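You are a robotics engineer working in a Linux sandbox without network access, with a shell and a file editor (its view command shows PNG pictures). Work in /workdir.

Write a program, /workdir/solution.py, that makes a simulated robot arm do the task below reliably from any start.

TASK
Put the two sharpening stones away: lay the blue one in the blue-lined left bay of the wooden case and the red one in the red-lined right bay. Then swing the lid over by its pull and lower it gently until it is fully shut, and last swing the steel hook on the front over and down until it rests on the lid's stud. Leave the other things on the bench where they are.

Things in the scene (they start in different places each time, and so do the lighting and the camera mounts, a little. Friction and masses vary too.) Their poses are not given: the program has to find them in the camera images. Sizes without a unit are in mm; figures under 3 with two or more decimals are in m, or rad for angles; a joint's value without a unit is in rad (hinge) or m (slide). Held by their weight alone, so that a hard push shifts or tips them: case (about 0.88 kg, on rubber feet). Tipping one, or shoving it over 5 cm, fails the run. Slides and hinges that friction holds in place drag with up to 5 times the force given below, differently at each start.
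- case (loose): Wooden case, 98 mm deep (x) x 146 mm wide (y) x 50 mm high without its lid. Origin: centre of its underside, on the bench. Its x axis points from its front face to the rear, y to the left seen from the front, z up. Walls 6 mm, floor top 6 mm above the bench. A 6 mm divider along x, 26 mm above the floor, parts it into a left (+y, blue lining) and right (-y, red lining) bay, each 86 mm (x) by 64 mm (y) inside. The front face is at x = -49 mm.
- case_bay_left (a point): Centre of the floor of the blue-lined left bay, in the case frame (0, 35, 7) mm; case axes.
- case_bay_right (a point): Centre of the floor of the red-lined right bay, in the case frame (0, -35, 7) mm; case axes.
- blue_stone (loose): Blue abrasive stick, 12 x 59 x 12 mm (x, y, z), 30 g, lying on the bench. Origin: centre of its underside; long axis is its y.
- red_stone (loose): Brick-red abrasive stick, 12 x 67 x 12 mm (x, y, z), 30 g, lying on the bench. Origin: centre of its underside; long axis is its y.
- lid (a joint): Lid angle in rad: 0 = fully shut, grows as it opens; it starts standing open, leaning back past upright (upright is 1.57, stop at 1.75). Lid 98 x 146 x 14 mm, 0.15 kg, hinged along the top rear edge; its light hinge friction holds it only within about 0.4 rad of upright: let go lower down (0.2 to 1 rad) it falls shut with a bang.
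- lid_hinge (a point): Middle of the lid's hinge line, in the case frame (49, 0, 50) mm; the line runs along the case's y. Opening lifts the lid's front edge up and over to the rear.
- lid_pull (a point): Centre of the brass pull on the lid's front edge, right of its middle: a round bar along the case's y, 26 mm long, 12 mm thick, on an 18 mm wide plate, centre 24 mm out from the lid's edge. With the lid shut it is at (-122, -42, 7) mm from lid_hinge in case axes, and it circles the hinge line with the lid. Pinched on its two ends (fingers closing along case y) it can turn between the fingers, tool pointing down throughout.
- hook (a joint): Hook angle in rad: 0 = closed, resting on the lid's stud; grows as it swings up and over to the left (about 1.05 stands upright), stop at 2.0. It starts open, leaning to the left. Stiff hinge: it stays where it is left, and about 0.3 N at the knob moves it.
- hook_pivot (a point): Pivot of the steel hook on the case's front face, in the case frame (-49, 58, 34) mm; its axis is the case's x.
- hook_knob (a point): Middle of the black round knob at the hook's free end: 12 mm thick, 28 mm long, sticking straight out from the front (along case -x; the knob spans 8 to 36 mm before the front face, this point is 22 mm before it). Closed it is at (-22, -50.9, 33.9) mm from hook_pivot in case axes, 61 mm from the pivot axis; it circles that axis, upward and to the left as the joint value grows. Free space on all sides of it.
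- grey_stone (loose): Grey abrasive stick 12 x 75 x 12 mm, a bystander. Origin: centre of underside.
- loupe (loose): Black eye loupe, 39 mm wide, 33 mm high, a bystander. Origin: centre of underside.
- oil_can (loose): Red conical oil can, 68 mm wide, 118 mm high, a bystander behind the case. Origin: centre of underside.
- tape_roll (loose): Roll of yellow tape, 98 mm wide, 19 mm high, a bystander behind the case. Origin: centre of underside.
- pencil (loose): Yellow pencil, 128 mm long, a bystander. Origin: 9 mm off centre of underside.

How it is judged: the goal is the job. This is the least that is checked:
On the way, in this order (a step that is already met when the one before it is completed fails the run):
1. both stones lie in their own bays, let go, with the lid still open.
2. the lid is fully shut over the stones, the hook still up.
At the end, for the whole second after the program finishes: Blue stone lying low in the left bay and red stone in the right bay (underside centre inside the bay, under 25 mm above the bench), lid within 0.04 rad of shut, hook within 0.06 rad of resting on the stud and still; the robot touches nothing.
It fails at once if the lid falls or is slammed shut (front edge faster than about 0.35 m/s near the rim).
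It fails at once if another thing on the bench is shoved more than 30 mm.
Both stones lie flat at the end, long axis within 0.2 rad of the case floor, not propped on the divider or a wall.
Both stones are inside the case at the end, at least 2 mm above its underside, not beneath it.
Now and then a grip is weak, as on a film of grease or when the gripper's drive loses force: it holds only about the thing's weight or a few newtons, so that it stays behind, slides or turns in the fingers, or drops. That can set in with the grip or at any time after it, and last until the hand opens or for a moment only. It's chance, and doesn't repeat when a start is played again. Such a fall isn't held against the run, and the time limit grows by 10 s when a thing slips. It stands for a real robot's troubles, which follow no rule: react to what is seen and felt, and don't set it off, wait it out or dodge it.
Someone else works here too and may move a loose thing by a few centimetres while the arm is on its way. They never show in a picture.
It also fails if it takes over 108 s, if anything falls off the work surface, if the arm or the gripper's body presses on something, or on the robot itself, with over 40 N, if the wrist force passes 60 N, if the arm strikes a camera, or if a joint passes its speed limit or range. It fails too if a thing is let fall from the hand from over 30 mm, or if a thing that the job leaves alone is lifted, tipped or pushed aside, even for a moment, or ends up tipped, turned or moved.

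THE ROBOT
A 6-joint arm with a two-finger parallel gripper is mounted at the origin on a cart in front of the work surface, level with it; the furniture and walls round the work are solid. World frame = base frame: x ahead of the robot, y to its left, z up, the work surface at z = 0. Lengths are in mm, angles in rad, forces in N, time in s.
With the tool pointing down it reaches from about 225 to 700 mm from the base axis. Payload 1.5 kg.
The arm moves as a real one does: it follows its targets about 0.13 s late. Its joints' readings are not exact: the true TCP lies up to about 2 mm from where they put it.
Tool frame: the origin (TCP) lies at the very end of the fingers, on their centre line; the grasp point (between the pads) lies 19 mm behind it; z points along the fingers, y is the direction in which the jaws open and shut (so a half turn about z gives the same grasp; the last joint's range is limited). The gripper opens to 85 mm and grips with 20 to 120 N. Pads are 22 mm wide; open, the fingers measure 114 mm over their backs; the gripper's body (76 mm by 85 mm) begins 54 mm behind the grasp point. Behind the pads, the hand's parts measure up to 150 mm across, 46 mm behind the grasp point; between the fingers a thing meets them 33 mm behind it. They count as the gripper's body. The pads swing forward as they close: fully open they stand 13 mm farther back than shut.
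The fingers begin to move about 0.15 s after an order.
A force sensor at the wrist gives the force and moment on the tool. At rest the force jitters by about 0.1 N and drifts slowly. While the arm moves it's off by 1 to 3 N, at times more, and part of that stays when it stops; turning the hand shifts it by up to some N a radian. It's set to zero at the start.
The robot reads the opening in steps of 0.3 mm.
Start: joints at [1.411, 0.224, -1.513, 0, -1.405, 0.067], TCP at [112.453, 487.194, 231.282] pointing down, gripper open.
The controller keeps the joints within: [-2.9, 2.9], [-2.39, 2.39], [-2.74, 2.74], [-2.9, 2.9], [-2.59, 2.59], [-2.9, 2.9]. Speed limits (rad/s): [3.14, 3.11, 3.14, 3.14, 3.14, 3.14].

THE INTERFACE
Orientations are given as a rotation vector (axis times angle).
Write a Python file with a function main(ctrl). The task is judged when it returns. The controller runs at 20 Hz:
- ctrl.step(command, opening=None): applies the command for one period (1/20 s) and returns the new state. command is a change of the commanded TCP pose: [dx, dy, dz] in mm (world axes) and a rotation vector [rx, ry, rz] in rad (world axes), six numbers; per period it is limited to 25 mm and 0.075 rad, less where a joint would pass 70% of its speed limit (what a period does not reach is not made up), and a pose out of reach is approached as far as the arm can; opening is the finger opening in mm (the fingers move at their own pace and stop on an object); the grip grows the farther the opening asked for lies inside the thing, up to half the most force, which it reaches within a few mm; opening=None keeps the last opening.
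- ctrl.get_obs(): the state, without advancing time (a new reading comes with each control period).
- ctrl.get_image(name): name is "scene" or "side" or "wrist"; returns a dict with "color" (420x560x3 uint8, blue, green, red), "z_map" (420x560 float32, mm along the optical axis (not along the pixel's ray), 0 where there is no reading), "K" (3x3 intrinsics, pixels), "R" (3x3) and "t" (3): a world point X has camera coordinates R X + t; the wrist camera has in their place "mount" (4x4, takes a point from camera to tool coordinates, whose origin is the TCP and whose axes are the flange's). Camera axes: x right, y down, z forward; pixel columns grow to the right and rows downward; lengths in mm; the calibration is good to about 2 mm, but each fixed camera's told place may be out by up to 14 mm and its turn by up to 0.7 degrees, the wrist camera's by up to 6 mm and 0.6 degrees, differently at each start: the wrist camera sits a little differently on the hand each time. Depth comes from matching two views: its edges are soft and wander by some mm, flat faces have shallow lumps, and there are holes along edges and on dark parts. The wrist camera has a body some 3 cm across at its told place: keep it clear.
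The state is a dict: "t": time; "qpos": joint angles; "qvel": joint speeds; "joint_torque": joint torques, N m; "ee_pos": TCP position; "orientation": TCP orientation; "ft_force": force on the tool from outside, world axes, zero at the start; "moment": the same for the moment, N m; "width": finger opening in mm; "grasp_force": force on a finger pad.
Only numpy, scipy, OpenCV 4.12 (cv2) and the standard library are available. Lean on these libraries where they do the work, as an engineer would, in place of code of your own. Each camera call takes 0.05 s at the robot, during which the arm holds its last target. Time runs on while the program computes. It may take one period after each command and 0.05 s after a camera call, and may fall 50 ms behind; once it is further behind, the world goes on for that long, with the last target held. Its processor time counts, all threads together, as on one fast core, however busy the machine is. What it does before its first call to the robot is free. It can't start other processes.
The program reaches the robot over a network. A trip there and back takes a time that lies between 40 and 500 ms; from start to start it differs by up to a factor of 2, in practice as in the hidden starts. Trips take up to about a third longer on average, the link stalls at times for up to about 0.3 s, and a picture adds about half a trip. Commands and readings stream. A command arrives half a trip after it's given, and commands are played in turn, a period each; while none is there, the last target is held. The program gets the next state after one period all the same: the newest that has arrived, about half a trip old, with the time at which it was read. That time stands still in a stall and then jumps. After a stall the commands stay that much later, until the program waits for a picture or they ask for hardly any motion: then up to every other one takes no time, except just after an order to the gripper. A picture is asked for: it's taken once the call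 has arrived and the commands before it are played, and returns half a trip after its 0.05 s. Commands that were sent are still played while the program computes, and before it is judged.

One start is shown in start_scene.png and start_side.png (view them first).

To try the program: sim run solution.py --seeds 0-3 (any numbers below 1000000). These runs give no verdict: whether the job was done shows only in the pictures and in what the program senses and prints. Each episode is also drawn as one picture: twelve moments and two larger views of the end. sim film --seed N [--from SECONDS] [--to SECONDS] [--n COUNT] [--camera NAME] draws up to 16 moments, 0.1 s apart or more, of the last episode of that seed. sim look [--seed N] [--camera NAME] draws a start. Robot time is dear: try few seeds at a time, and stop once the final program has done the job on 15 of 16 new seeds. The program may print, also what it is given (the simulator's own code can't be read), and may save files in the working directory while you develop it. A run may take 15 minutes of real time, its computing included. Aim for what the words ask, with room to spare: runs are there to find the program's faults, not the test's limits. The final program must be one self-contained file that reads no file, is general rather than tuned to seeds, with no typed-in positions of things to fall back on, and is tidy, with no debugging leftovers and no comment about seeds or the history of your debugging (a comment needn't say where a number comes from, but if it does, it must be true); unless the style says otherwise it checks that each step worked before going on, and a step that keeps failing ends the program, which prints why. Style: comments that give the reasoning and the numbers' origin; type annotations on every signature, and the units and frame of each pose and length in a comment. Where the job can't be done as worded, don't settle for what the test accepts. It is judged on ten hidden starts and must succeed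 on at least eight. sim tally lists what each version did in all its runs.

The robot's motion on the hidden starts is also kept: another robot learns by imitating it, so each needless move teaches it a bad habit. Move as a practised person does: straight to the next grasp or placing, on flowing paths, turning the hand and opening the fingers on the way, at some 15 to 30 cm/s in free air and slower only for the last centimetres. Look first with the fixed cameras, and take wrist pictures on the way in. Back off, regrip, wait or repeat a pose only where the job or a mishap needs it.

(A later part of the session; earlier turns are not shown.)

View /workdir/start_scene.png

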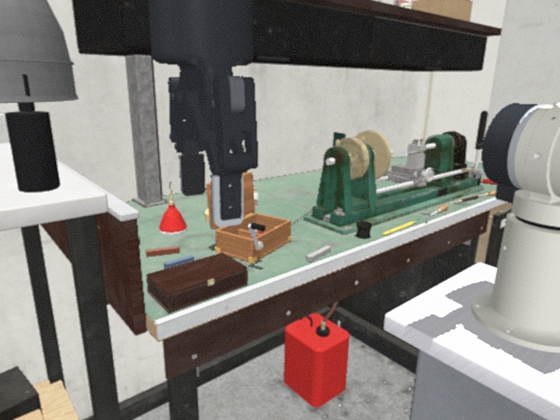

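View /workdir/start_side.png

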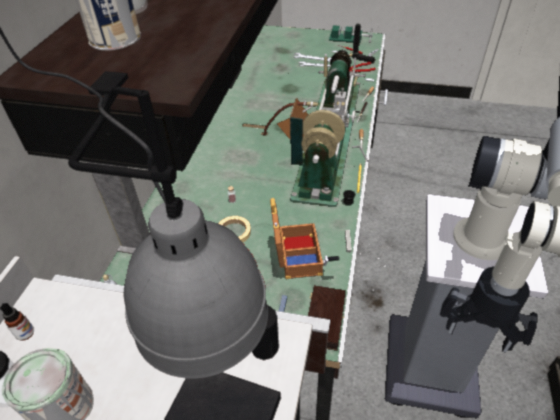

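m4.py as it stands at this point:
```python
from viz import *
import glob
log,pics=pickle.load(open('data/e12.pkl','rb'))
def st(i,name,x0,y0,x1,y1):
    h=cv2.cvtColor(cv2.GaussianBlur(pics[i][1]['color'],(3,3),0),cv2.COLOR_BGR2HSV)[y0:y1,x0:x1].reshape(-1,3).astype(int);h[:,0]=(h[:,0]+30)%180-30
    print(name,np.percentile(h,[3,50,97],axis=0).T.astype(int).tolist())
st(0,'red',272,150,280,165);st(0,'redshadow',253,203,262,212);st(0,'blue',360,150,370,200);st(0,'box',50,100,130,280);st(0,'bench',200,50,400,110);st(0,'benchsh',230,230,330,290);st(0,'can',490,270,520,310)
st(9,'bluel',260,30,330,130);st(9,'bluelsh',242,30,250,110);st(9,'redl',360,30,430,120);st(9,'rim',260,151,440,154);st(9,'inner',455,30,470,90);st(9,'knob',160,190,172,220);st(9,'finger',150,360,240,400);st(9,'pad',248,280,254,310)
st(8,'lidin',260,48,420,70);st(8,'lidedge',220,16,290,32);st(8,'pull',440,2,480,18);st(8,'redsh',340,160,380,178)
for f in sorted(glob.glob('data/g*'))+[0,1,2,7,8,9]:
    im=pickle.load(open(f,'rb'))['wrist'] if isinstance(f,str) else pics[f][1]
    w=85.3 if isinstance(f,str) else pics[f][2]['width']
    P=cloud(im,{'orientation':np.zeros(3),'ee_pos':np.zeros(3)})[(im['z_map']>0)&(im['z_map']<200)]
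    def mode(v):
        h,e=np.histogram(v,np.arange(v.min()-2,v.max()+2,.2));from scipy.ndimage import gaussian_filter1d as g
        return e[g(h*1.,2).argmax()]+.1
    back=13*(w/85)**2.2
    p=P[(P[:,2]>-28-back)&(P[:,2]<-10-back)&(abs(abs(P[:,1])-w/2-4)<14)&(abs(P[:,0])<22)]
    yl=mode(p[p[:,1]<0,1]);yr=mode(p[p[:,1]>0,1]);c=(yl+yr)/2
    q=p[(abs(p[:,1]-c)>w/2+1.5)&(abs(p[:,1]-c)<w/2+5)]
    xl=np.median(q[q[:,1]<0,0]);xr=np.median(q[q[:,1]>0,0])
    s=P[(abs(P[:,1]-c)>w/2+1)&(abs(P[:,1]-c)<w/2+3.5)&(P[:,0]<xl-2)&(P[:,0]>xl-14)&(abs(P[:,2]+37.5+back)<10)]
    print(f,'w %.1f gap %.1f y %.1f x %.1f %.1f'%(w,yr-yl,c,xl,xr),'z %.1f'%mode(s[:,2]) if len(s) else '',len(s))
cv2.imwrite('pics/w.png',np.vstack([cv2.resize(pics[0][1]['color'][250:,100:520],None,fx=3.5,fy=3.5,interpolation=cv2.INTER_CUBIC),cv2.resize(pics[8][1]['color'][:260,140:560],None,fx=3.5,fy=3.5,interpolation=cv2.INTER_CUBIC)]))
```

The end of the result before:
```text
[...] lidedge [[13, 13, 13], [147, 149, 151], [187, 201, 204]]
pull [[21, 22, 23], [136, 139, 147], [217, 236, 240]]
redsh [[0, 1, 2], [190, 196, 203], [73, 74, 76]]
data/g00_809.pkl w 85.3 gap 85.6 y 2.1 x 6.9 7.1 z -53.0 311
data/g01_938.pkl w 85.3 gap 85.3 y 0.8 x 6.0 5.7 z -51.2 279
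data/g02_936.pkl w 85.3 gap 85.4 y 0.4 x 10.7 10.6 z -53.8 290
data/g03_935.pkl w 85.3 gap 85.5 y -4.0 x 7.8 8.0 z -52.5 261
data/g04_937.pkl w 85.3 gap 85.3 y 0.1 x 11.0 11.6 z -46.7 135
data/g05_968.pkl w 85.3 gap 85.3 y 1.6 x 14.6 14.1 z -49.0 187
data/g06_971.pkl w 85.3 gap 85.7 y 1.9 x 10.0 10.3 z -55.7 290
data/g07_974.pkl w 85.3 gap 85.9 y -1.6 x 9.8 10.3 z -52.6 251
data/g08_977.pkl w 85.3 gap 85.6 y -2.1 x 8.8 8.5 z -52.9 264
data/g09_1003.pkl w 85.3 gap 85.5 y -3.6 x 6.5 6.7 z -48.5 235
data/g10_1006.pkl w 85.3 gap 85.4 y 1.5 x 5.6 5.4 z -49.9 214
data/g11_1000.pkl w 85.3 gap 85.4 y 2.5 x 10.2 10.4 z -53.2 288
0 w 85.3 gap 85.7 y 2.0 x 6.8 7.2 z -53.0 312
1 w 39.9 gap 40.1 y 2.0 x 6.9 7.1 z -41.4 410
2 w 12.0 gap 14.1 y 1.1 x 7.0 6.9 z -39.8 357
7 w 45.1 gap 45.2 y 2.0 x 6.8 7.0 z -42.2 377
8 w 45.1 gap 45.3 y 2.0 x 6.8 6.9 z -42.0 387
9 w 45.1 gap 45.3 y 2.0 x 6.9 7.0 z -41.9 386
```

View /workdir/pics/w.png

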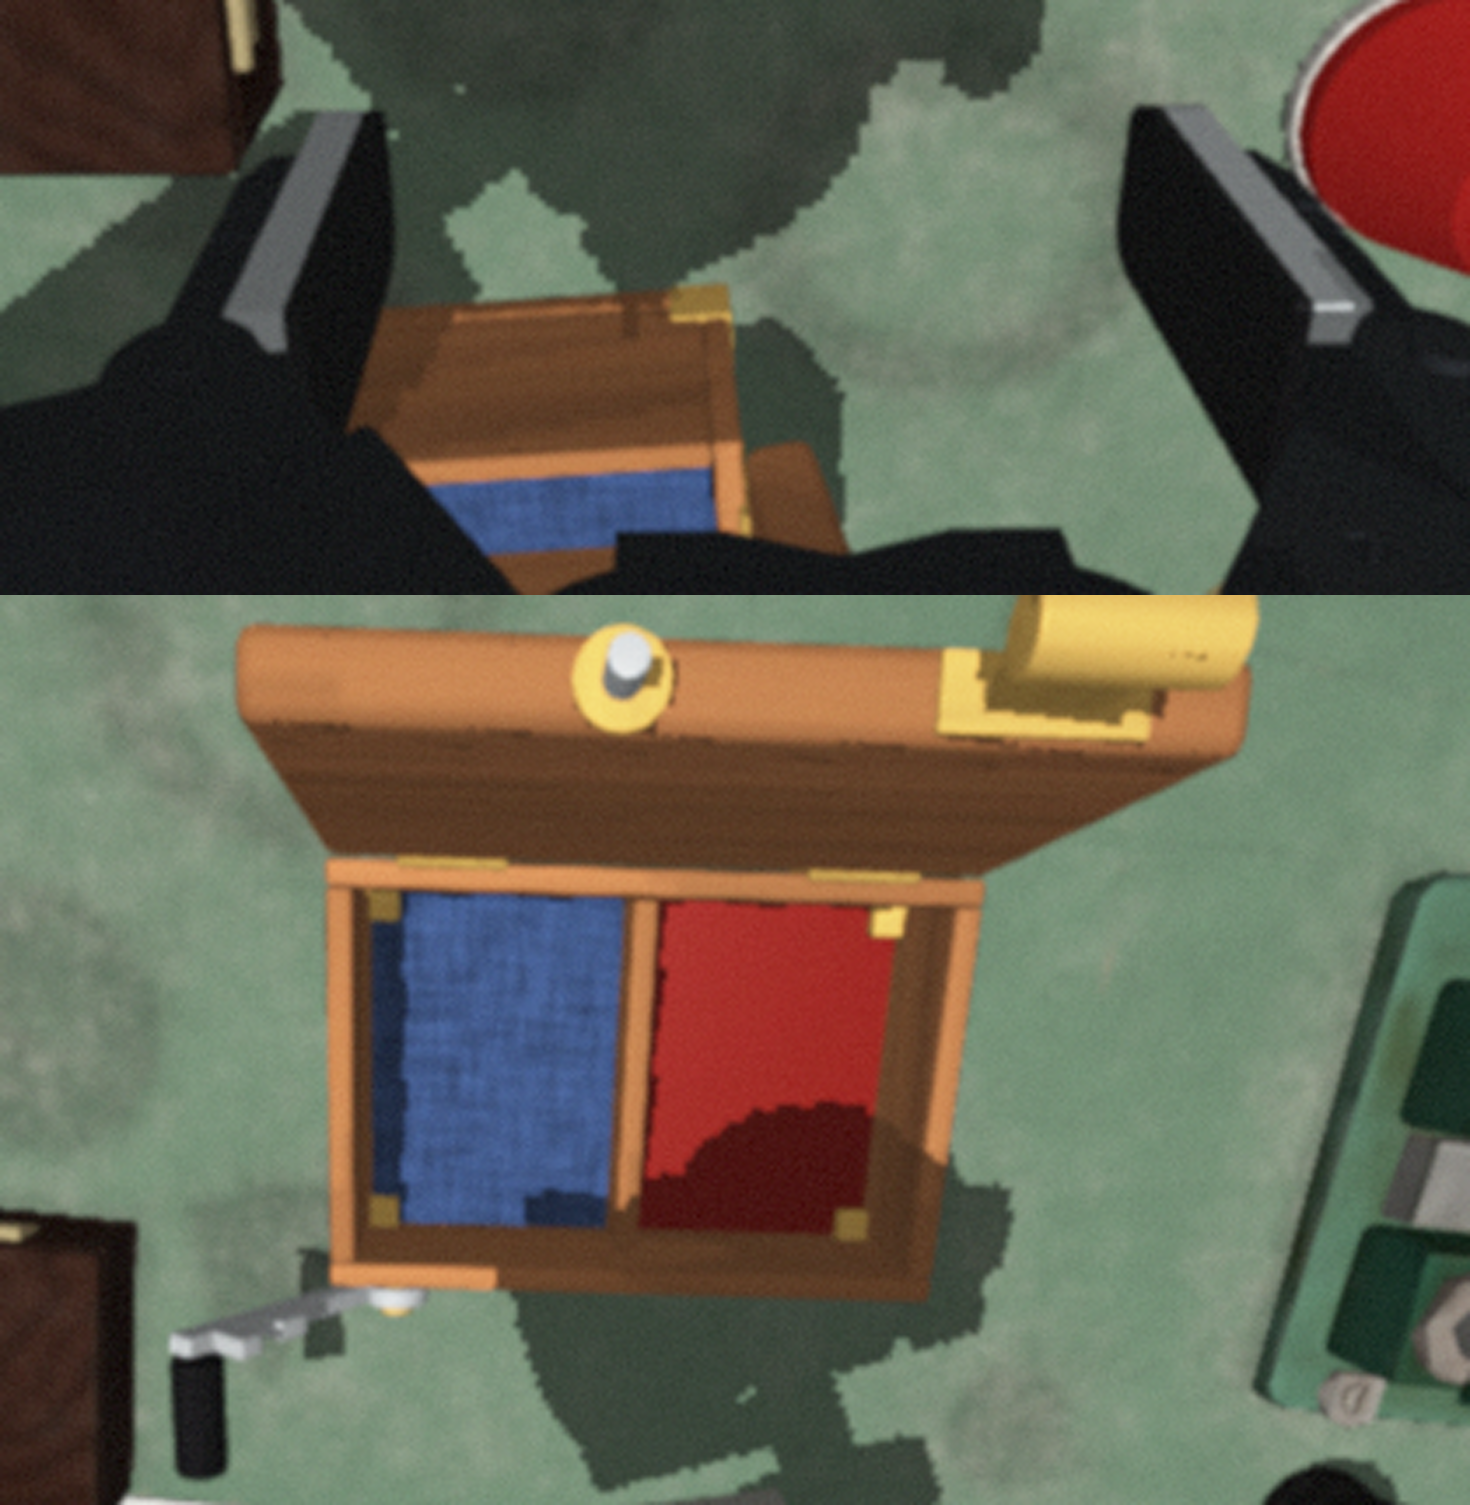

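```bash
cd /workdir; cat > solution.py <<'E'
"""Put two sharpening stones into their case, shut the lid and close the hook.

Units: mm, rad, N, s.  Frames:
  world  the robot's base, z up, the bench at z = 0;
  case   origin under its centre, x to the rear, y to the left, z up;
  tool   origin at the TCP, z along the fingers, y across the jaws, wrist camera on the +x side.
A hand pose is the array (x, y, z, yaw, tilt): the TCP in the world, the heading of tool x, and
a lean about the jaw axis that swings the camera in over the fingers.

The fixed cameras give the rough layout.  Each grasp and placing is aimed with one wrist picture
taken on the way in, and that picture also checks the step before it.
"""
from dataclasses import dataclass, replace
from itertools import product
from typing import Any, Callable, Optional, Sequence

import cv2
import numpy as np
from scipy.interpolate import BSpline
from scipy.ndimage import gaussian_filter1d
from scipy.optimize import least_squares
from scipy.spatial.distance import cdist
from scipy.spatial.transform import Rotation

Array = np.ndarray
Guard = Callable[[], bool]

# Sizes from the task text (mm; points in the case frame).
STONE_LENGTH = {"blue": 59.0, "red": 67.0}
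STONE_SIDE = 12.0
BAY_Y = {"blue": 35.0, "red": -35.0}
BAY_HALF = np.array([43.0, 32.0])
FLOOR_Z = 7.0
RIM_Z = 50.0
HINGE = np.array([49.0, 0.0, 50.0])
PULL_SHUT = np.array([-122.0, -42.0, 7.0])      # from the hinge, lid shut
PULL_LENGTH = 26.0
LID_STOP = 1.75
HOOK_PIVOT = np.array([-49.0, 58.0, 34.0])
KNOB_SHUT = np.array([-22.0, -50.9, 33.9])      # from the pivot, hook closed
KNOB_RADIUS = 6.0
HOOK_STOP = 2.0
# The wooden body as boxes, one (centre, half size) per row: four walls and the divider.
BODY_BOXES = np.array([[-46, 0, 25, 3, 73, 25], [46, 0, 25, 3, 73, 25], [0, -70, 25, 49, 3, 25],
                       [0, 70, 25, 49, 3, 25], [0, 0, 16, 49, 3, 16]], float)
LID_BOX = np.array([[-49, 0, 7, 49, 73, 7]], float)     # from the hinge, lid shut

# The hand (mm, tool frame).
PAD_HALF_WIDTH = 11.0
PAD_ROOT_OPEN = -50.5       # z of the pads' rear end: 37.5 long, and 13 back when fully open
FINGER_THICKNESS = 14.5     # (114 over the backs - 85 of opening) / 2
BODY_RADIUS = 40.0          # the gripper's body is 76 by 85 across
CAMERA_RADIUS = 15.0
WRIST_RANGE = 2.75          # rad; the last joint stops at 2.9

# Motion.
PERIOD = 0.05               # s
CRUISE = 270.0              # mm/s
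ACCELERATION = 750.0        # mm/s^2
MM_PER_RAD = 200.0          # weight of a turn in path length: 1.35 rad/s at cruise, under the 1.5 allowed
BUMP = 10.0                 # N; well above the 1 to 3 N the sensor is off by in motion
TRAVEL_Z = 118.0            # mm; fingers and stone clear the upright hook (101), the body the lid (148)
# rad; upright, the camera would meet the open lid when the fingers reach a bay's floor.
PLACE_TILT = 0.27
TRIES = 4


class Failure(Exception):
    """A step cannot be done; the message says why."""


# ---------------------------------------------------------------------------- geometry

def wrap(angle: float) -> float:
    """The same angle in [-pi, pi)."""
    return (angle + np.pi) % (2 * np.pi) - np.pi


def turn(axis: str, angle: float) -> Array:
    """Matrix of a rotation about one coordinate axis."""
    return Rotation.from_euler(axis, angle).as_matrix()


def hand_rotation(pose: Array) -> Rotation:
    """Tool-to-world rotation of a hand pose."""
    return Rotation.from_euler("ZXY", [pose[3], np.pi, pose[4]])


def at_height(pose: Array, z: float) -> Array:
    """The same hand pose with the TCP at world height z."""
    return np.r_[pose[:2], z, pose[3:]]


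def box_distance(points: Array, boxes: Array) -> Array:
    """Signed distance of each point to the nearest of some axis-aligned boxes."""
    beyond = np.abs(points[:, None] - boxes[:, :3]) - boxes[:, 3:]
    outside = np.linalg.norm(np.maximum(beyond, 0), axis=2)
    return (outside + np.minimum(beyond.max(axis=2), 0)).min(axis=1)


def thin(points: Array, count: int) -> Array:
    """At most count of the points, evenly picked."""
    return points[::len(points) // count + 1]


def middle(values: Array) -> float:
    """Middle of the span of the values, ignoring strays at both ends."""
    return float(np.percentile(values, [2, 98]).mean())


@dataclass(frozen=True)
class Case:
    """The case's origin (world, mm), its heading and the lid's angle (rad)."""
    x: float
    y: float
    yaw: float
    lid: float

    def to_world(self, points: Array) -> Array:
        return points @ turn("z", self.yaw).T + (self.x, self.y, 0)

    def to_case(self, points: Array) -> Array:
        return (points - (self.x, self.y, 0)) @ turn("z", self.yaw)

    def pose(self, point: Sequence[float], tilt: float = 0.0) -> Array:
        """Hand pose at a case-frame point: jaws along case y, camera to the rear."""
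        return np.r_[self.to_world(np.array(point, float)), self.yaw, tilt]

    def distance(self, points: Array) -> Array:
        """Signed distance of world points to the wood of body and lid."""
        local = self.to_case(points)
        return np.minimum(box_distance(local, BODY_BOXES),
                          box_distance((local - HINGE) @ turn("y", self.lid), LID_BOX))


def pull_at(lid: float) -> Array:
    """Centre of the pull (case frame) at a lid angle."""
    return HINGE + turn("y", lid) @ PULL_SHUT


def knob_at(hook: float) -> Array:
    """Centre of the knob (case frame) at a hook angle."""
    return HOOK_PIVOT + turn("x", -hook) @ KNOB_SHUT


@dataclass(frozen=True)
class Stone:
    """A stone's centre (mm) and unit long axis, in the world frame unless said otherwise."""
    centre: Array
    axis: Array

    def lies_in_bay(self, name: str, case: Case) -> bool:
        """Is it flat on its own bay's floor?  Propped on the divider it would slope by 0.35 rad."""
        local = case.to_case(self.centre) - (0, BAY_Y[name], FLOOR_Z + STONE_SIDE / 2)
        return bool(np.all(np.abs(local) < (*BAY_HALF, 5.0)) and abs(self.axis[2]) < 0.15)


# ---------------------------------------------------------------------------- perception

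class View:
    """One picture as a coloured point cloud in the world frame, levelled on the bench."""

    def __init__(self, color: Array, points: Array, valid: Array, pivot: Array) -> None:
        """Levelling turns the cloud about pivot (world), the point whose place is known best."""
        color = cv2.GaussianBlur(color, (3, 3), 0)
        blue, green, red = cv2.split(color.astype(np.int16))
        reach = np.hypot(points[..., 0], points[..., 1])
        bench = valid & (green > red + 4) & (green > blue + 4) & (np.abs(points[..., 2]) < 30) & (reach < 900)
        if bench.sum() < 1000:
            raise Failure("the bench is not in the picture")
        sample = thin(points[bench], 800) - pivot
        slope_x, slope_y, depth = least_squares(
            lambda p: sample[:, :2] @ p[:2] + p[2] - sample[:, 2], [0, 0, -pivot[2]], loss="cauchy").x
        level = Rotation.from_rotvec([-slope_y, slope_x, 0]).as_matrix()
        self.bench_z = pivot[2] + depth     # where the bench seemed to be before levelling
        self.points = (points - pivot) @ level.T + (pivot[0], pivot[1], -depth)
        self.valid = valid

        # The light's tint varies, so colours are balanced on the bench's own green.
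        seen = np.median(thin(color[bench], 800), axis=0)
        balanced = cv2.transform(color, np.diag(np.array([122.0, 145.0, 122.0]) / seen))
        hue, saturation, value = cv2.split(cv2.cvtColor(balanced, cv2.COLOR_BGR2HSV).astype(np.int16))
        hue = (hue + 30) % 180 - 30     # red in one piece around 0
        # Hue (0 to 180) / saturation as measured in wrist pictures: wood 13 / 148, linings
        # 110 / 133 and 1 / 195, stones 107 / 45 and 8 / 95.  The knob's value is about 30.
        lit = valid & (value > 42)
        bluish = lit & (np.abs(hue - 110) < 14)
        self.wood = lit & (hue > 9) & (hue < 18) & (saturation > 115)
        self.lining = {"blue": bluish & (saturation > 100),
                       "red": lit & (np.abs(hue) < 6) & (saturation > 160)}
        self.stone = {"blue": bluish & (saturation > 25) & (saturation < 95),
                      "red": lit & (hue > 0) & (hue < 14) & (saturation > 60) & (saturation < 120)}
        self.black = valid & (value < 65)


def unproject(image: dict) -> Array:
    """Camera-frame point of every pixel."""
    depth, intrinsics = image["z_map"], image["K"]
    rows, columns = np.indices(depth.shape)
    return np.dstack([(columns - intrinsics[0, 2]) / intrinsics[0, 0] * depth,
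                      (rows - intrinsics[1, 2]) / intrinsics[1, 1] * depth, depth])


def fixed_view(image: dict) -> View:
    """A fixed camera's picture; across the bench it stays off by up to the told 14 mm or so."""
    points = (unproject(image) - image["t"]) @ image["R"]
    return View(image["color"], points, image["z_map"] > 0, -image["t"] @ image["R"])


def peak(values: Array) -> float:
    """The commonest value: where a flat face lies among scattered points."""
    if len(values) < 30:
        raise Failure("the finger pads are not in the wrist picture")
    counts, edges = np.histogram(values, np.arange(values.min() - 1, values.max() + 1, 0.2))
    return float(edges[gaussian_filter1d(counts.astype(float), 2).argmax()] + 0.1)


def mount_error(points: Array, width: float) -> Array:
    """How far the wrist cloud (tool frame) is shifted, told from the wide-open pads in it."""
    points = points[(np.abs(points[:, 0]) < 22) & (np.abs(np.abs(points[:, 1]) - width / 2) < 18)]
    pads = points[np.abs(points[:, 2] - PAD_ROOT_OPEN - 18) < 9]
    y = (peak(pads[pads[:, 1] < 0, 1]) + peak(pads[pads[:, 1] > 0, 1])) / 2     # the gripping faces
    behind_face = np.abs(pads[:, 1] - y) - width / 2
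    x = peak(pads[(behind_face > 1.5) & (behind_face < 5), 0])                  # the edges facing the camera
    behind_face = np.abs(points[:, 1] - y) - width / 2
    root = ((behind_face > 1) & (behind_face < 3.5) & (np.abs(points[:, 0] - x + 8) < 6)
            & (np.abs(points[:, 2] - PAD_ROOT_OPEN) < 10))
    return np.array([x - PAD_HALF_WIDTH, y, peak(points[root, 2]) - PAD_ROOT_OPEN])


def guess_case(view: View) -> Case:
    """First guess at the case from the two linings, which lie side by side along its y."""
    centres = {}
    for name, mask in view.lining.items():
        mask = mask & (np.abs(view.points[..., 2] - FLOOR_Z) < 8)
        mask &= np.hypot(view.points[..., 0], view.points[..., 1]) < 750
        if centres:     # other things on the bench are red too
            mask &= np.linalg.norm(view.points - centres["blue"], axis=2) < 110
        if mask.sum() < 25:
            raise Failure(f"the case's {name} lining is not in the picture")
        centres[name] = np.median(view.points[mask], axis=0)
    x, y, _ = (centres["blue"] + centres["red"]) / 2
    left = centres["blue"] - centres["red"]
    return Case(x, y, np.arctan2(-left[0], left[1]), LID_STOP)


def fit_case(view: View, prior: Case) -> Case:
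    """Fit the case's model to the wood and linings seen; it may lie some cm from the prior."""
    def nearby(mask: Array, low: float, high: float, count: int) -> Array:
        points = view.points[mask]
        near = np.hypot(points[:, 0] - prior.x, points[:, 1] - prior.y) < 150
        return thin(points[near & (points[:, 2] > low) & (points[:, 2] < high)], count)

    wood = nearby(view.wood, 15, 160, 700)
    if len(wood) < 60:
        return prior
    linings = {name: nearby(mask, 2, 11, 100) for name, mask in view.lining.items()}

    def residuals(values: Array, solid: bool) -> Array:
        case = Case(*values)
        parts = [np.maximum(case.distance(wood), 0 if solid else -np.inf)]
        for name, points in linings.items():
            beyond = np.abs(case.to_case(points)[:, :2] - (0, BAY_Y[name])) - BAY_HALF
            parts.append(np.maximum(beyond, 0).max(axis=1))
        # A weak pull to the prior settles whatever the picture leaves open.
        parts.append((values - (prior.x, prior.y, prior.yaw, prior.lid)) * (0.1, 0.1, 15, 5))
        return np.concatenate(parts)

    def misfit(lid: float) -> float:
        return float(np.minimum(replace(prior, lid=lid).distance(thin(wood, 200)), 25).sum())

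    # The lid may have fallen, so its angle is searched first.  Treating the walls as solid keeps
    # the coarse pass from matching a wall's inner face to its outer one.
    values = np.array([prior.x, prior.y, prior.yaw, min([prior.lid, *np.linspace(0, LID_STOP, 8)], key=misfit)])
    for scale, solid in ((10.0, True), (3.0, True), (1.0, False)):
        values = least_squares(residuals, values, args=(solid,), loss="cauchy", f_scale=scale,
                               x_scale=(1, 1, 0.015, 0.015), ftol=1e-3, max_nfev=20).x
    return Case(*values)


def fit_stick(points: Array) -> tuple[Stone, Array]:
    """A stone from points on its upper faces, and how far they reach along it from its centre."""
    axis = np.linalg.svd(points - points.mean(axis=0), full_matrices=False)[2][0]
    across = np.cross((0, 0, 1), axis)
    across /= np.linalg.norm(across)
    frame = np.array([axis, across, np.cross(axis, across)])
    local = points @ frame.T
    top = np.percentile(local[:, 2], 75)
    face = local[local[:, 2] > top - 2.5]
    centre = np.array([middle(local[:, 0]), middle(face[:, 1]), top - STONE_SIDE / 2])
    return Stone(centre @ frame, axis), local[:, 0] - centre[0]


def stone_patches(view: View, name: str, case: Case) -> list[Array]:
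    """Point sets of a stone's colour that stand clear of bench and case, largest first."""
    mask = view.stone[name] & (view.points[..., 2] > 4) & (view.points[..., 2] < 90)
    points = view.points[mask]
    mask[mask] = (case.distance(points) > 2.5) & (np.hypot(points[:, 0] - case.x, points[:, 1] - case.y) < 330)
    _, labels, stats, _ = cv2.connectedComponentsWithStats(mask.astype(np.uint8))
    areas = stats[1:, cv2.CC_STAT_AREA]
    return [view.points[labels == i + 1] for i in np.argsort(-areas)[:5] if areas[i] >= 15]


def find_stone(view: View, name: str, case: Case, part: float = 0.75) -> Optional[Stone]:
    """The named stone, if at least the given part of its length is in view."""
    for points in stone_patches(view, name, case):
        stone, along = fit_stick(thin(points, 600))
        length = np.ptp(np.percentile(along, [1, 99]))
        radius = np.linalg.norm(np.cross(points - stone.centre, stone.axis), axis=1)
        if part * STONE_LENGTH[name] < length < STONE_LENGTH[name] + 20 and np.median(radius) < STONE_SIDE:
            return stone
    return None


def find_held_stone(view: View, name: str, hand: Array) -> Optional[Stone]:
    """The stone between the pads, in the tool frame.  Its end on the camera's side is always in view."""
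    points = hand_rotation(hand).inv().apply(view.points[view.stone[name]] - hand[:3])
    points = points[(np.abs(points[:, 1]) < 5) & (np.linalg.norm(points, axis=1) < 65)]
    if len(points) < 100:
        return None
    upright = np.array([1, -1, -1])     # a half turn about x, so that z points up as in the world
    stone, along = fit_stick(thin(points, 600) * upright)
    sign = np.sign(stone.axis[0])
    centre = stone.centre + sign * stone.axis * (np.percentile(sign * along, 99.5) - STONE_LENGTH[name] / 2)
    return Stone(centre * (1, 0, -1), sign * stone.axis * (1, 0, -1))


def find_hook(view: View, case: Case) -> Optional[float]:
    """The hook's angle, from the black points on the circle its knob runs along."""
    points = case.to_case(view.points[view.black]) - HOOK_PIVOT
    radius = np.hypot(points[:, 1], points[:, 2])
    angle = np.arctan2(points[:, 2], -points[:, 1]) - np.arctan2(KNOB_SHUT[2], -KNOB_SHUT[1])
    on_knob = ((np.abs(points[:, 0] - KNOB_SHUT[0]) < 11) & (np.abs(radius - np.hypot(*KNOB_SHUT[1:])) < 10)
               & (angle > -0.15) & (angle < HOOK_STOP + 0.15))
    if on_knob.sum() < 30:
        return None
    surface = thin(points[on_knob], 400) + HOOK_PIVOT
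    # Only its upper side is seen, so the axis lies at a smaller height than those points.
    start = np.median(angle[on_knob])
    start += 0.05 * np.sign(start - 1.0)
    return float(least_squares(
        lambda hook: np.linalg.norm((surface - knob_at(hook[0]))[:, 1:], axis=1) - KNOB_RADIUS,
        [start], loss="cauchy").x[0])


# ---------------------------------------------------------------------------- motion

def curve(controls: Sequence[Array]) -> Array:
    """A smooth path of hand poses that touches the middle of each inner leg of a control polygon."""
    degree = min(2, len(controls) - 1)
    knots = np.r_[[0] * degree, np.linspace(0, 1, len(controls) - degree + 1), [1] * degree]
    return BSpline(knots, np.array(controls), degree)(np.linspace(0, 1, 200))


def pace(path: Array, speed: float, slow_length: float, slow_speed: float) -> Array:
    """One pose a period along a path, from rest to rest, its last slow_length (mm) at slow_speed."""
    scaled = path * (1, 1, 1, MM_PER_RAD, MM_PER_RAD)
    steps = np.maximum(np.linalg.norm(np.diff(scaled, axis=0), axis=1), 1e-6)
    length = np.r_[0, np.cumsum(steps)]
    heading = np.diff(scaled, axis=0) / steps[:, None]
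    bend = np.linalg.norm(np.diff(heading, axis=0), axis=1) / steps[1:]
    limit = np.r_[0, np.minimum(speed, np.sqrt(1.5 * ACCELERATION / (bend + 1e-6))), 0]
    limit = np.where(length > length[-1] - slow_length, np.minimum(limit, slow_speed), limit)
    # No point may be faster than can be reached from, or braked to, the limit at any other.
    velocity = np.sqrt((limit ** 2 + 2 * ACCELERATION * np.abs(length[:, None] - length)).min(axis=1))
    times = np.r_[0, np.cumsum(2 * steps / (velocity[:-1] + velocity[1:]))]
    ticks = np.arange(0, times[-1] + 2 * PERIOD, PERIOD)
    poses = np.column_stack([np.interp(ticks, times, column) for column in path.T])
    poses = gaussian_filter1d(poses, 0.8, axis=0, mode="nearest")   # softens the steps in acceleration
    poses[-1] = path[-1]
    return poses


class Arm:
    """The robot: keeps the commanded hand pose, plays paths and takes wrist pictures."""

    def __init__(self, ctrl: Any) -> None:
        self.ctrl = ctrl
        self.state = ctrl.get_obs()
        self.bench_z = 0.0      # the bench's height by the joint readings; hand poses have it removed
        self.pose = self.measured()
        self.rotation = hand_rotation(self.pose)
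        self.camera = np.zeros(3)                   # tool frame; told with the first wrist picture
        self.shift: Optional[Array] = None          # the wrist mount's error, tool frame

    def measured(self) -> Array:
        """The hand pose by the joint readings."""
        matrix = Rotation.from_rotvec(self.state["orientation"]).as_matrix()
        joints = self.state["qpos"]
        near = joints[0] - joints[5]    # the yaw of an upright hand, free of wrapping
        yaw = near + wrap(np.arctan2(matrix[0, 1], -matrix[1, 1]) - near)
        return np.r_[self.state["ee_pos"] - (0, 0, self.bench_z), yaw, np.arcsin(matrix[2, 0])]

    def step(self, pose: Array, opening: Optional[float] = None) -> None:
        """Command a pose for one period."""
        rotation = hand_rotation(pose)
        command = np.r_[pose[:3] - self.pose[:3], (rotation * self.rotation.inv()).as_rotvec()]
        self.state = self.ctrl.step(command, opening)
        self.pose, self.rotation = pose, rotation

    def hold(self, seconds: float, opening: Optional[float] = None) -> None:
        for _ in range(round(seconds / PERIOD)):
            self.step(self.pose, opening)

    def grip(self, opening: float, width: float) -> bool:
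        """Close to opening; True once the pads press on something of the given width."""
        for _ in range(30):
            self.step(self.pose, opening)
            if self.state["grasp_force"] > 5 or self.state["width"] < width - 5:
                break
        return self.state["grasp_force"] > 5 and abs(self.state["width"] - width) < 6

    def play(self, poses: Array, opening: Optional[float] = None, lost: Optional[Guard] = None) -> bool:
        """Play paced poses.  False if the hand bumped into something, or braked because lost() held."""
        rest = self.state["ft_force"]
        for index, pose in enumerate(poses):
            self.step(pose, opening)
            if np.linalg.norm(self.state["ft_force"] - rest) > BUMP:
                self.recoil()
                return False
            if lost is not None and lost():
                for ahead in np.cumsum(np.linspace(1, 0, 7)[1:-1]):
                    self.step(np.array([np.interp(index + ahead, range(len(poses)), c) for c in poses.T]))
                return False
        return True

    def recoil(self) -> None:
        """Take the target back to where the hand was when the bump was felt."""
        felt = self.measured()
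        count = int(np.linalg.norm(felt[:3] - self.pose[:3]) // 12) + 1
        for pose in np.linspace(self.pose, felt, count + 1)[1:]:
            self.step(pose)
        self.hold(0.4)

    def move(self, *controls: Array, opening: Optional[float] = None, slow_length: float = 0.0,
             slow_speed: float = 50.0, lost: Optional[Guard] = None) -> bool:
        """Move in one flowing curve, steered by control poses, to the last of them."""
        return self.play(pace(curve([self.pose, *controls]), CRUISE, slow_length, slow_speed), opening, lost)

    def look(self) -> View:
        """A wrist picture, with the hand's own parts left in only as far as the pads' gap."""
        self.hold(0.15)     # the arm runs 0.13 s behind its targets
        image = self.ctrl.get_image("wrist")
        self.state = self.ctrl.get_obs()
        mount, valid = image["mount"], image["z_map"] > 0
        points = unproject(image) @ mount[:3, :3].T + mount[:3, 3]
        if self.shift is None:
            self.shift = mount_error(points[valid], self.state["width"])
            self.camera = mount[:3, 3]
        points -= self.shift
        own = (points[..., 2] < 2) & (np.abs(points[..., 0]) < 22) & (np.abs(points[..., 1]) < 80)
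        own &= (np.abs(points[..., 1]) > self.state["width"] / 2 - 1) | (points[..., 2] < -45)
        self.rotation = Rotation.from_rotvec(self.state["orientation"])
        tcp = self.state["ee_pos"]
        # The mount's error is taken out at the pads, so that is where levelling must not move the cloud.
        pads = tcp + self.rotation.apply([0, 0, -30])
        view = View(image["color"], points @ self.rotation.as_matrix().T + tcp, valid & ~own, pads)
        self.bench_z = view.bench_z
        self.pose = self.measured()     # also drops any motion the controller had to cut
        return view


# ---------------------------------------------------------------------------- planning

def clearance(pose: Array, camera: Array, case: Case, fence: Optional[Array] = None) -> float:
    """Least gap (mm) from camera and gripper body to the case, and to a fence of world xy points."""
    # The body begins 73 mm behind the TCP; spheres along the tool's axis stand in for it.
    parts = np.vstack([camera, np.outer([-105, -130, -155, -180], (0, 0, 1))])
    radii = np.r_[CAMERA_RADIUS, [BODY_RADIUS] * 4]
    centres = hand_rotation(pose).apply(parts) + pose[:3]
    pull = np.r_[pull_at(case.lid), 6, PULL_LENGTH / 2, 6][None]
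    gaps = np.minimum(case.distance(centres), box_distance(case.to_case(centres), pull))
    if fence is not None and len(fence):
        gaps = np.minimum(gaps, cdist(centres[:, :2], fence).min(axis=1))
    return float((gaps - radii).min())


def find_fence(view: View, case: Case) -> Array:
    """World xy of tall furniture, and of what the picture's top edge cuts off and so may be tall."""
    height = view.points[..., 2]
    tall = height > 130
    tall[:2] = height[:2] > 15
    # Depth edges scatter lone points through the air; a real surface survives an erosion.
    tall = cv2.erode((tall & view.valid).astype(np.uint8), np.ones((1, 7), np.uint8)) > 0
    points = thin(view.points[tall], 500)
    return points[case.distance(points) > 45, :2]


def plan_grasp(stone: Stone, case: Case, camera: Array, fence: Array) -> Array:
    """Hand pose for a stone.  The tilt is the placing's if there is room, so the stone lands level."""
    heading = np.arctan2(stone.axis[1], stone.axis[0])
    bearing = np.arctan2(stone.centre[1], stone.centre[0])
    options = []
    for half_turns, tilt, along in product((0, 1), np.linspace(0, PLACE_TILT, 7), (0.0, -5.0, 5.0)):
        wrist = wrap(heading + half_turns * np.pi - bearing)
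        point = stone.centre + along * stone.axis
        # The pads' lower corner stays 2.5 mm above what the stone lies on.
        z = point[2] - STONE_SIDE / 2 + 2.5 + PAD_HALF_WIDTH * np.sin(tilt)
        pose = np.r_[point[:2], z, bearing + wrist, tilt]
        gap = clearance(pose, camera, case, fence)
        # Room counts up to 18 mm; after that a level landing, a central grip and a short turn.
        score = min(gap, 18) - 25 * (PLACE_TILT - tilt) - 0.4 * abs(along) - 14 * abs(pose[3] - case.yaw)
        if abs(wrist) < WRIST_RANGE and gap > 2:
            options.append((score, pose))
    if not options:
        raise Failure("there is no room for the hand at the stone")
    return max(options, key=lambda option: option[0])[1]


def plan_opening(view: View, grasp: Array) -> float:
    """The widest opening up to 46 mm at which the fingers come down clear of the stone's neighbours."""
    points = view.points[view.valid & (view.points[..., 2] > grasp[2] + 2) & (view.points[..., 2] < grasp[2] + 55)]
    local = (points - grasp[:3]) @ turn("z", grasp[3])
    beside = np.sort(np.abs(local[(np.abs(local[:, 0]) < 18) & (np.abs(local[:, 1]) > 12), 1]))
    room = beside[20] if len(beside) > 20 else np.inf   # the nearest few may be strays
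    return float(np.clip(2 * (room - FINGER_THICKNESS - 4), 19, 46))


def plan_placing(name: str, held: Stone, case: Case, camera: Array) -> Array:
    """Hand pose that sets the held stone's (tool frame) lower end on its bay's floor."""
    half = STONE_LENGTH[name] / 2
    options = []
    for tilt, x in product(np.linspace(0.15, 0.36, 15), (0.0, -2.0, -4.0)):
        rotation = hand_rotation(np.array([0, 0, 0, 0, tilt]))
        centre, axis = rotation.apply([held.centre, held.axis])
        # A sloping stone settles about its lower end, so that end goes where it is to lie.
        low = -np.sign(axis[2])
        end = np.array([x + low * half, BAY_Y[name], FLOOR_Z + 0.5 + STONE_SIDE / 2 * axis[0]])
        point = end - low * half * axis - centre
        point[2] = max(point[2], FLOOR_Z + 1.5 + PAD_HALF_WIDTH * np.sin(tilt))
        pose = case.pose(point, tilt)
        options.append((min(clearance(pose, camera, case), 14) - 50 * abs(axis[2]) - 0.4 * abs(x), pose))
    return max(options, key=lambda option: option[0])[1]


# ---------------------------------------------------------------------------- the job

class Job:
    """The task's steps, and what is known of the scene."""

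    def __init__(self, ctrl: Any) -> None:
        self.arm = Arm(ctrl)
        side = fixed_view(ctrl.get_image("side"))       # looks down into the bays
        self.case = fit_case(side, guess_case(side))
        self.stones: dict[str, Stone] = {}              # where each was last seen
        self.fence = np.empty((0, 2))
        self.hook: Optional[float] = None
        self.survey()
        if not self.stones:
            raise Failure("neither stone is in the scene camera's picture")

    def survey(self) -> None:
        """Place the stones roughly with the scene camera; furniture often hides part of one."""
        scene = fixed_view(self.arm.ctrl.get_image("scene"))
        for name in STONE_LENGTH:
            stone = find_stone(scene, name, self.case, part=0.3)
            if stone is not None:
                self.stones[name] = stone

    def look(self) -> View:
        """Take a wrist picture and bring the case up to date."""
        view = self.arm.look()
        self.case = fit_case(view, self.case)
        return view

    def locate(self, view: View) -> dict[str, Stone]:
        """The stones in a picture; they are remembered too."""
        found = {name: find_stone(view, name, self.case) for name in STONE_LENGTH}
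        found = {name: stone for name, stone in found.items() if stone is not None}
        self.stones.update(found)
        return found

    def route(self, goal: Array) -> list[Array]:
        """Control poses from here to goal: straight up out of whatever is near, and round the open lid."""
        start = self.arm.pose
        high = max(TRAVEL_Z, min(start[2], goal[2]))
        controls = []
        if start[2] < RIM_Z:
            controls.append(at_height(start, start[2] + 20))
        if start[2] < high - 10:
            controls.append(at_height(start, high))
        ends = self.case.to_case(np.array([start[:3], goal[:3]]))
        beside = ends[:, 1] > 90
        if beside[0] != beside[1]:
            # The lid's left corner stands at about (65, 73); this pose swings the hand wide of it.
            outer = ends[beside][0]
            corner = self.case.to_world(np.array([min(outer[0], 0), np.clip(outer[1], 150, 170), high]))
            controls.append(np.r_[corner, (start[3:] + goal[3:]) / 2])
        if goal[2] < high - 10:
            controls.append(at_height(goal, high))
        return [*controls, goal]

    def travel(self, goal: Array, opening: Optional[float] = None) -> None:
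        """Move through free air."""
        if not self.arm.move(*self.route(goal), opening=opening):
            raise Failure("the hand met something where the way should be free")

    def first_look(self) -> View:
        """Look from above the nearer stone, high enough to take in the case's side and the furniture."""
        stone = min(self.stones.values(), key=lambda s: np.linalg.norm(s.centre))
        to_case = np.array([self.case.x, self.case.y]) - stone.centre[:2]
        spot = stone.centre[:2] + 25 * to_case / np.linalg.norm(to_case)
        start_yaw = self.arm.pose[3]
        swing = wrap(2 * (np.arctan2(stone.axis[1], stone.axis[0]) - start_yaw)) / 2
        # The open fingers end 13 mm above the TCP, and so pass 15 mm over the lid.
        if not self.arm.move(np.r_[spot, 150, start_yaw + np.clip(swing, -0.4, 0.4), 0]):
            raise Failure("the hand met something on its way to the stones")
        return self.look()

    def search(self, name: str) -> View:
        """Find a stone that is not where it was, from high over the case's left side."""
        print(f"looking for the {name} stone")
        for y in (110, 0):
            self.travel(self.case.pose((-10, y, 210)), opening=85)
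            view = self.look()
            if name in self.locate(view):
                return view
        raise Failure(f"the {name} stone is nowhere to be seen")

    def look_at_stone(self, name: str) -> View:
        """Look from just above the grasp that the stone's last known place calls for."""
        grasp = plan_grasp(self.stones[name], self.case, self.arm.camera, self.fence)
        self.travel(at_height(grasp, grasp[2] + 75), opening=46 if self.arm.pose[2] > RIM_Z else None)
        return self.look()

    def pick(self, name: str, view: View) -> bool:
        """Grasp a stone seen in the picture just taken."""
        arm = self.arm
        self.fence = thin(np.vstack([self.fence, find_fence(view, self.case)]), 1000)
        grasp = plan_grasp(self.stones[name], self.case, arm.camera, self.fence)
        above = at_height(grasp, max(grasp[2] + 45, arm.pose[2] - 45))
        return (arm.move(above, at_height(grasp, grasp[2] + 25), grasp,
                         opening=plan_opening(view, grasp), slow_length=14)
                and arm.grip(0, STONE_SIDE))

    def place(self, name: str) -> bool:
        """Carry the held stone to its bay and lay it down; False if it was lost on the way."""
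        arm = self.arm

        def lost() -> bool:
            return arm.state["width"] < STONE_SIDE / 2

        for _ in range(TRIES):
            if not arm.move(*self.route(self.case.pose((-20, BAY_Y[name], 100), PLACE_TILT)), lost=lost):
                if lost():
                    return False
                raise Failure(f"the hand met something while carrying the {name} stone")
            view = self.look()
            if lost():
                return False
            held = find_held_stone(view, name, arm.pose)
            if held is None:
                raise Failure(f"the fingers hold something, but the {name} stone is not seen in them")
            goal = plan_placing(name, held, self.case, arm.camera)
            arm.move(at_height(goal, goal[2] + 70), at_height(goal, goal[2] + 40), goal, slow_length=12, lost=lost)
            if lost():
                return False
            if arm.pose[2] < goal[2] + 12:      # arrived, or met the floor a little early
                arm.hold(0.3, opening=23)       # 52 mm over the fingers' backs, in a bay of 64
                self.stones[name] = Stone(self.case.to_world(np.array([0, BAY_Y[name], FLOOR_Z + STONE_SIDE / 2])),
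                                          turn("z", self.case.yaw)[:, 0])
                return True
            print(f"the {name} stone met something above its bay")
        raise Failure(f"the {name} stone will not go into its bay")

    def stow(self, name: str, view: Optional[View] = None) -> None:
        """Bring one stone to its bay.  view is a picture just taken from above it, if there is one."""
        for _ in range(TRIES):
            if view is None and name in self.stones:
                view = self.look_at_stone(name)
            if view is None or name not in self.locate(view):
                self.search(name)
                if self.stones[name].lies_in_bay(name, self.case):
                    return
                view = self.look_at_stone(name)
                self.locate(view)
            if self.stones[name].lies_in_bay(name, self.case):
                return
            spot = self.stones[name].centre
            if not self.pick(name, view):
                print(f"missed the {name} stone")
                self.arm.hold(0.3, opening=24)
            elif self.place(name):
                return
            else:
                print(f"the {name} stone slipped from the fingers")
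                if np.linalg.norm(self.arm.pose[:2] - spot[:2]) > 70:
                    del self.stones[name]       # it fell somewhere along the way
            view = None
        raise Failure(f"the {name} stone could not be put away in {TRIES} tries")

    def stow_stones(self) -> None:
        """Put both stones away.  Ends over the case, having seen them lie flat in their bays."""
        view: Optional[View] = self.first_look()
        self.stones = self.locate(view)
        left = sorted(STONE_LENGTH, key=lambda name: np.linalg.norm(
            self.stones[name].centre - self.arm.pose[:3]) if name in self.stones else np.inf)
        for _ in range(TRIES):
            for name in left:
                self.stow(name, view)
                view = None
            # From here, on the way to the pull, the camera sees both bays, the lid and the hook.
            self.travel(self.case.pose((0, PULL_SHUT[1], 178)))
            check = self.look()
            self.hook = find_hook(check, self.case)
            self.stones = self.locate(check)
            left = [name for name in STONE_LENGTH
                    if name not in self.stones or not self.stones[name].lies_in_bay(name, self.case)]
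            if not left:
                return
            print("not lying in its bay:", *left)
        raise Failure("the stones do not stay in their bays")

    def swing_lid(self) -> None:
        """Pinch the pull by its ends, lead it round the hinge until the lid is down, and let go."""
        arm, case = self.arm, self.case
        sink = np.array([0, 0, 11.0])   # TCP below the pull's centre: well on the pads, 13 mm off the lid
        grasp = case.pose(pull_at(case.lid) - sink)
        above = at_height(grasp, max(arm.pose[2], grasp[2] + 25))
        if arm.move(above, grasp, opening=48, slow_length=8) and arm.grip(PULL_LENGTH - 3, PULL_LENGTH):
            arc = np.array([case.pose(pull_at(lid) - sink) for lid in np.linspace(case.lid, 0, 200)])
            for pose in pace(arc, 150, 14, 35):
                arm.step(pose)
                if arm.state["width"] < PULL_LENGTH - 2.5:
                    print("the pull slipped from the fingers")
                    break
            arm.hold(0.1)
        arm.hold(0.3, opening=44)

    def shut_lid(self) -> None:
        """Shut the lid.  Ends above the hook's knob, having seen the lid shut."""
        for _ in range(TRIES):
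            self.swing_lid()
            if self.arm.pose[2] > RIM_Z + 15:   # stopped early, so the lid may still be standing
                self.travel(at_height(self.arm.pose, 190))
                self.look()
                if self.case.lid > 0.2:
                    continue
            self.case = replace(self.case, lid=0.0)
            self.look_at_hook()
            if self.case.lid < 0.03:
                return
            print(f"the lid is still open by {self.case.lid:.2f} rad")
        raise Failure("the lid does not shut")

    def look_at_hook(self) -> None:
        """Look from above where the knob was last seen."""
        knob = knob_at(HOOK_STOP if self.hook is None else self.hook)
        self.travel(self.case.pose((knob[0] - 4, knob[1], TRAVEL_Z)))
        self.hook = find_hook(self.look(), self.case)

    def swing_hook(self, start: float) -> None:
        """Take the knob loosely between the pads and push it over its arc onto the stud.

        A loose hold leaves the knob free to ride up and down the pads, so that a small error in
        the arc does not lift or shove the case.
        """
        arm, case = self.arm, self.case
        cage = 2 * KNOB_RADIUS + 3

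        def pose_at(hook: float) -> Array:
            # The pads pass 4 mm outside the knob's middle to clear the stud, and the left one does
            # the pushing.  They rise faster than the knob does, so that friction helps it up.
            sink = np.interp(hook, (0, 1.0, HOOK_STOP), (9, 7, 15))
            return case.pose(knob_at(hook) - (4, cage / 2 - KNOB_RADIUS, sink))

        first = pose_at(start)
        if arm.move(at_height(first, first[2] + 30), first, opening=30, slow_length=8):
            arm.hold(0.15, opening=cage)
            arc = np.array([pose_at(hook) for hook in np.linspace(start, -0.03, 200)])
            arm.play(pace(arc, 130, 8, 20))
            arm.hold(0.1)
        arm.hold(0.2, opening=24)

    def close_hook(self) -> None:
        """Close the hook.  Ends above it, having seen it closed."""
        for _ in range(TRIES):
            if self.hook is None:
                raise Failure("the hook's knob is not in the picture")
            self.swing_hook(self.hook)
            self.travel(at_height(self.arm.pose, TRAVEL_Z))
            self.hook = find_hook(self.look(), self.case)
            if self.hook is not None and self.hook < 0.04:
                return
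            print("the hook is not down yet")
        raise Failure("the hook does not close")


def main(ctrl: Any) -> None:
    """Do the job, or print why it had to end."""
    try:
        job = Job(ctrl)
        job.stow_stones()
        job.shut_lid()
        job.close_hook()
        print("done: stones in their bays, lid shut, hook closed")
    except Failure as reason:
        print("stopped:", reason)
E
cat > off.py <<'E'
import pickle,glob,time,numpy as np,cv2
import solution as S
np.set_printoptions(precision=2,suppress=True)
class Fake:
    def __init__(s,o): s.o=o
    def get_obs(s): return s.o
    def step(s,*a): return s.o
    def get_image(s,n): return s.im
def cs(c): return '(%.1f %.1f yaw %.3f lid %.3f)'%(c.x,c.y,c.yaw,c.lid)
def ss(s): return None if s is None else '%s %.2f %.2f'%(s.centre.round(1),np.arctan2(s.axis[1],s.axis[0])%np.pi,s.axis[2])
if __name__=='__main__':
  for f in sorted(glob.glob('data/g*')):
    d=pickle.load(open(f,'rb'));t=time.time();v=S.fixed_view(d['side']);g=S.guess_case(v);c=S.fit_case(v,g);t1=time.time()-t
    sc=S.fixed_view(d['scene']);c2=S.fit_case(sc,c)
    print(cs(g),cs(c),cs(c2),'%.2f'%t1,[ss(S.find_stone(sc,n,c,.3)) for n in('blue','red')])
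    if 'g00' in f: c0=c
  log,pics=pickle.load(open('data/e12.pkl','rb'))
  F=Fake(pics[0][2]);A=S.Arm(F)
  for n,im,o in pics:
    if n!='wrist':continue
    F.o=o;F.im=im;t=time.time();v=A.look();t1=time.time();c=S.fit_case(v,c0);t2=time.time();r=[ss(S.find_stone(v,n,c)) for n in('blue','red')];t3=time.time()
    print(A.shift,'%.2f'%A.bench_z,cs(c),r,S.find_hook(v,c),np.array([t1-t,t2-t1,t3-t2]))
    if o is pics[0][2]:
        fe=S.find_fence(v,c)
        for n in('blue','red'):
            t=time.time();g=S.plan_grasp(S.find_stone(v,n,c),c,A.camera,fe);print(g,S.clearance(g,A.camera,c,fe),S.plan_opening(v,g),len(fe),time.time()-t)
E
OMP_NUM_THREADS=1 python3 off.py
```

```text
(502.6 134.7 yaw 0.091 lid 1.750) (497.7 147.7 yaw 0.083 lid 1.732) (486.7 136.0 yaw 0.164 lid 1.694) 0.22 ['[570.7 342.7   4.3] 1.96 0.09', '[377.7 446.3  68.4] 1.59 -1.00']
(496.7 137.9 yaw 0.111 lid 1.750) (493.3 152.0 yaw 0.117 lid 1.740) (479.9 151.1 yaw 0.096 lid 1.520) 0.09 ['[566.5 351.7   5.3] 1.27 -0.01', '[353.  320.2   0.2] 1.58 -0.01']
(480.9 140.0 yaw 0.291 lid 1.750) (476.6 155.2 yaw 0.225 lid 1.743) (478.0 159.0 yaw 0.244 lid 1.573) 0.11 ['[576.1 338.8   5.5] 1.30 0.00', '[357.1 422.4   1. ] 1.57 -0.08']
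(494.2 168.6 yaw 0.330 lid 1.750) (489.9 181.9 yaw 0.342 lid 1.742) (490.9 187.0 yaw 0.354 lid 1.851) 0.08 ['[580.4 322.7   5.3] 1.53 -0.01', '[364.9 390.7   2.6] 1.53 -0.12']
(518.5 139.7 yaw 0.111 lid 1.750) (512.3 153.3 yaw 0.107 lid 1.726) (498.2 164.8 yaw 0.183 lid 1.554) 0.09 ['[563.5 351.9   4.5] 1.55 -0.06', '[355.6 394.6  -0. ] 1.58 -0.01']
(502.5 160.7 yaw 0.159 lid 1.750) (499.7 173.9 yaw 0.155 lid 1.685) (502.5 189.7 yaw 0.164 lid 1.551) 0.07 ['[499.3 347.4   6.6] 1.25 0.08', '[574.5 359.1   5.6] 1.56 -0.06']
(488.4 150.7 yaw 0.162 lid 1.750) (487.0 164.1 yaw 0.171 lid 1.715) (489.2 163.0 yaw 0.238 lid 1.638) 0.08 ['[508.2 357.2   5. ] 1.41 0.01', '[410.2 475.7  25.4] 0.20 0.29']
(501.6 177.0 yaw 0.114 lid 1.750) (497.6 191.9 yaw 0.123 lid 1.658) (487.5 184.4 yaw 0.124 lid 1.438) 0.07 ['[570.6 341.9   5.2] 1.83 0.01', None]
(485.4 164.8 yaw 0.300 lid 1.750) (481.0 178.6 yaw 0.305 lid 1.738) (487.8 197.6 yaw 0.312 lid 1.484) 0.08 ['[508.6 342.1   4.7] 1.46 0.05', '[361.3 391.1   2.7] 1.55 0.00']
(488.0 136.3 yaw -0.006 lid 1.750) (508.8 153.7 yaw 0.105 lid 1.692) (494.9 143.6 yaw 0.168 lid 1.624) 0.09 ['[566.2 357.7   5.4] 1.87 0.02', '[450.  473.2  43. ] 3.14 -0.89']
Traceback (most recent call last):
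  File "/workdir/off.py", line 13, in <module>
    d=pickle.load(open(f,'rb'));t=time.time();v=S.fixed_view(d['side']);g=S.guess_case(v);c=S.fit_case(v,g);t1=time.time()-t
                                                                          ~~~~~~~~~~~~^^^
  File "/workdir/solution.py", line 240, in guess_case
    raise Failure(f"the case's {name} lining is not in the picture")
solution.Failure: the case's red lining is not in the picture
```

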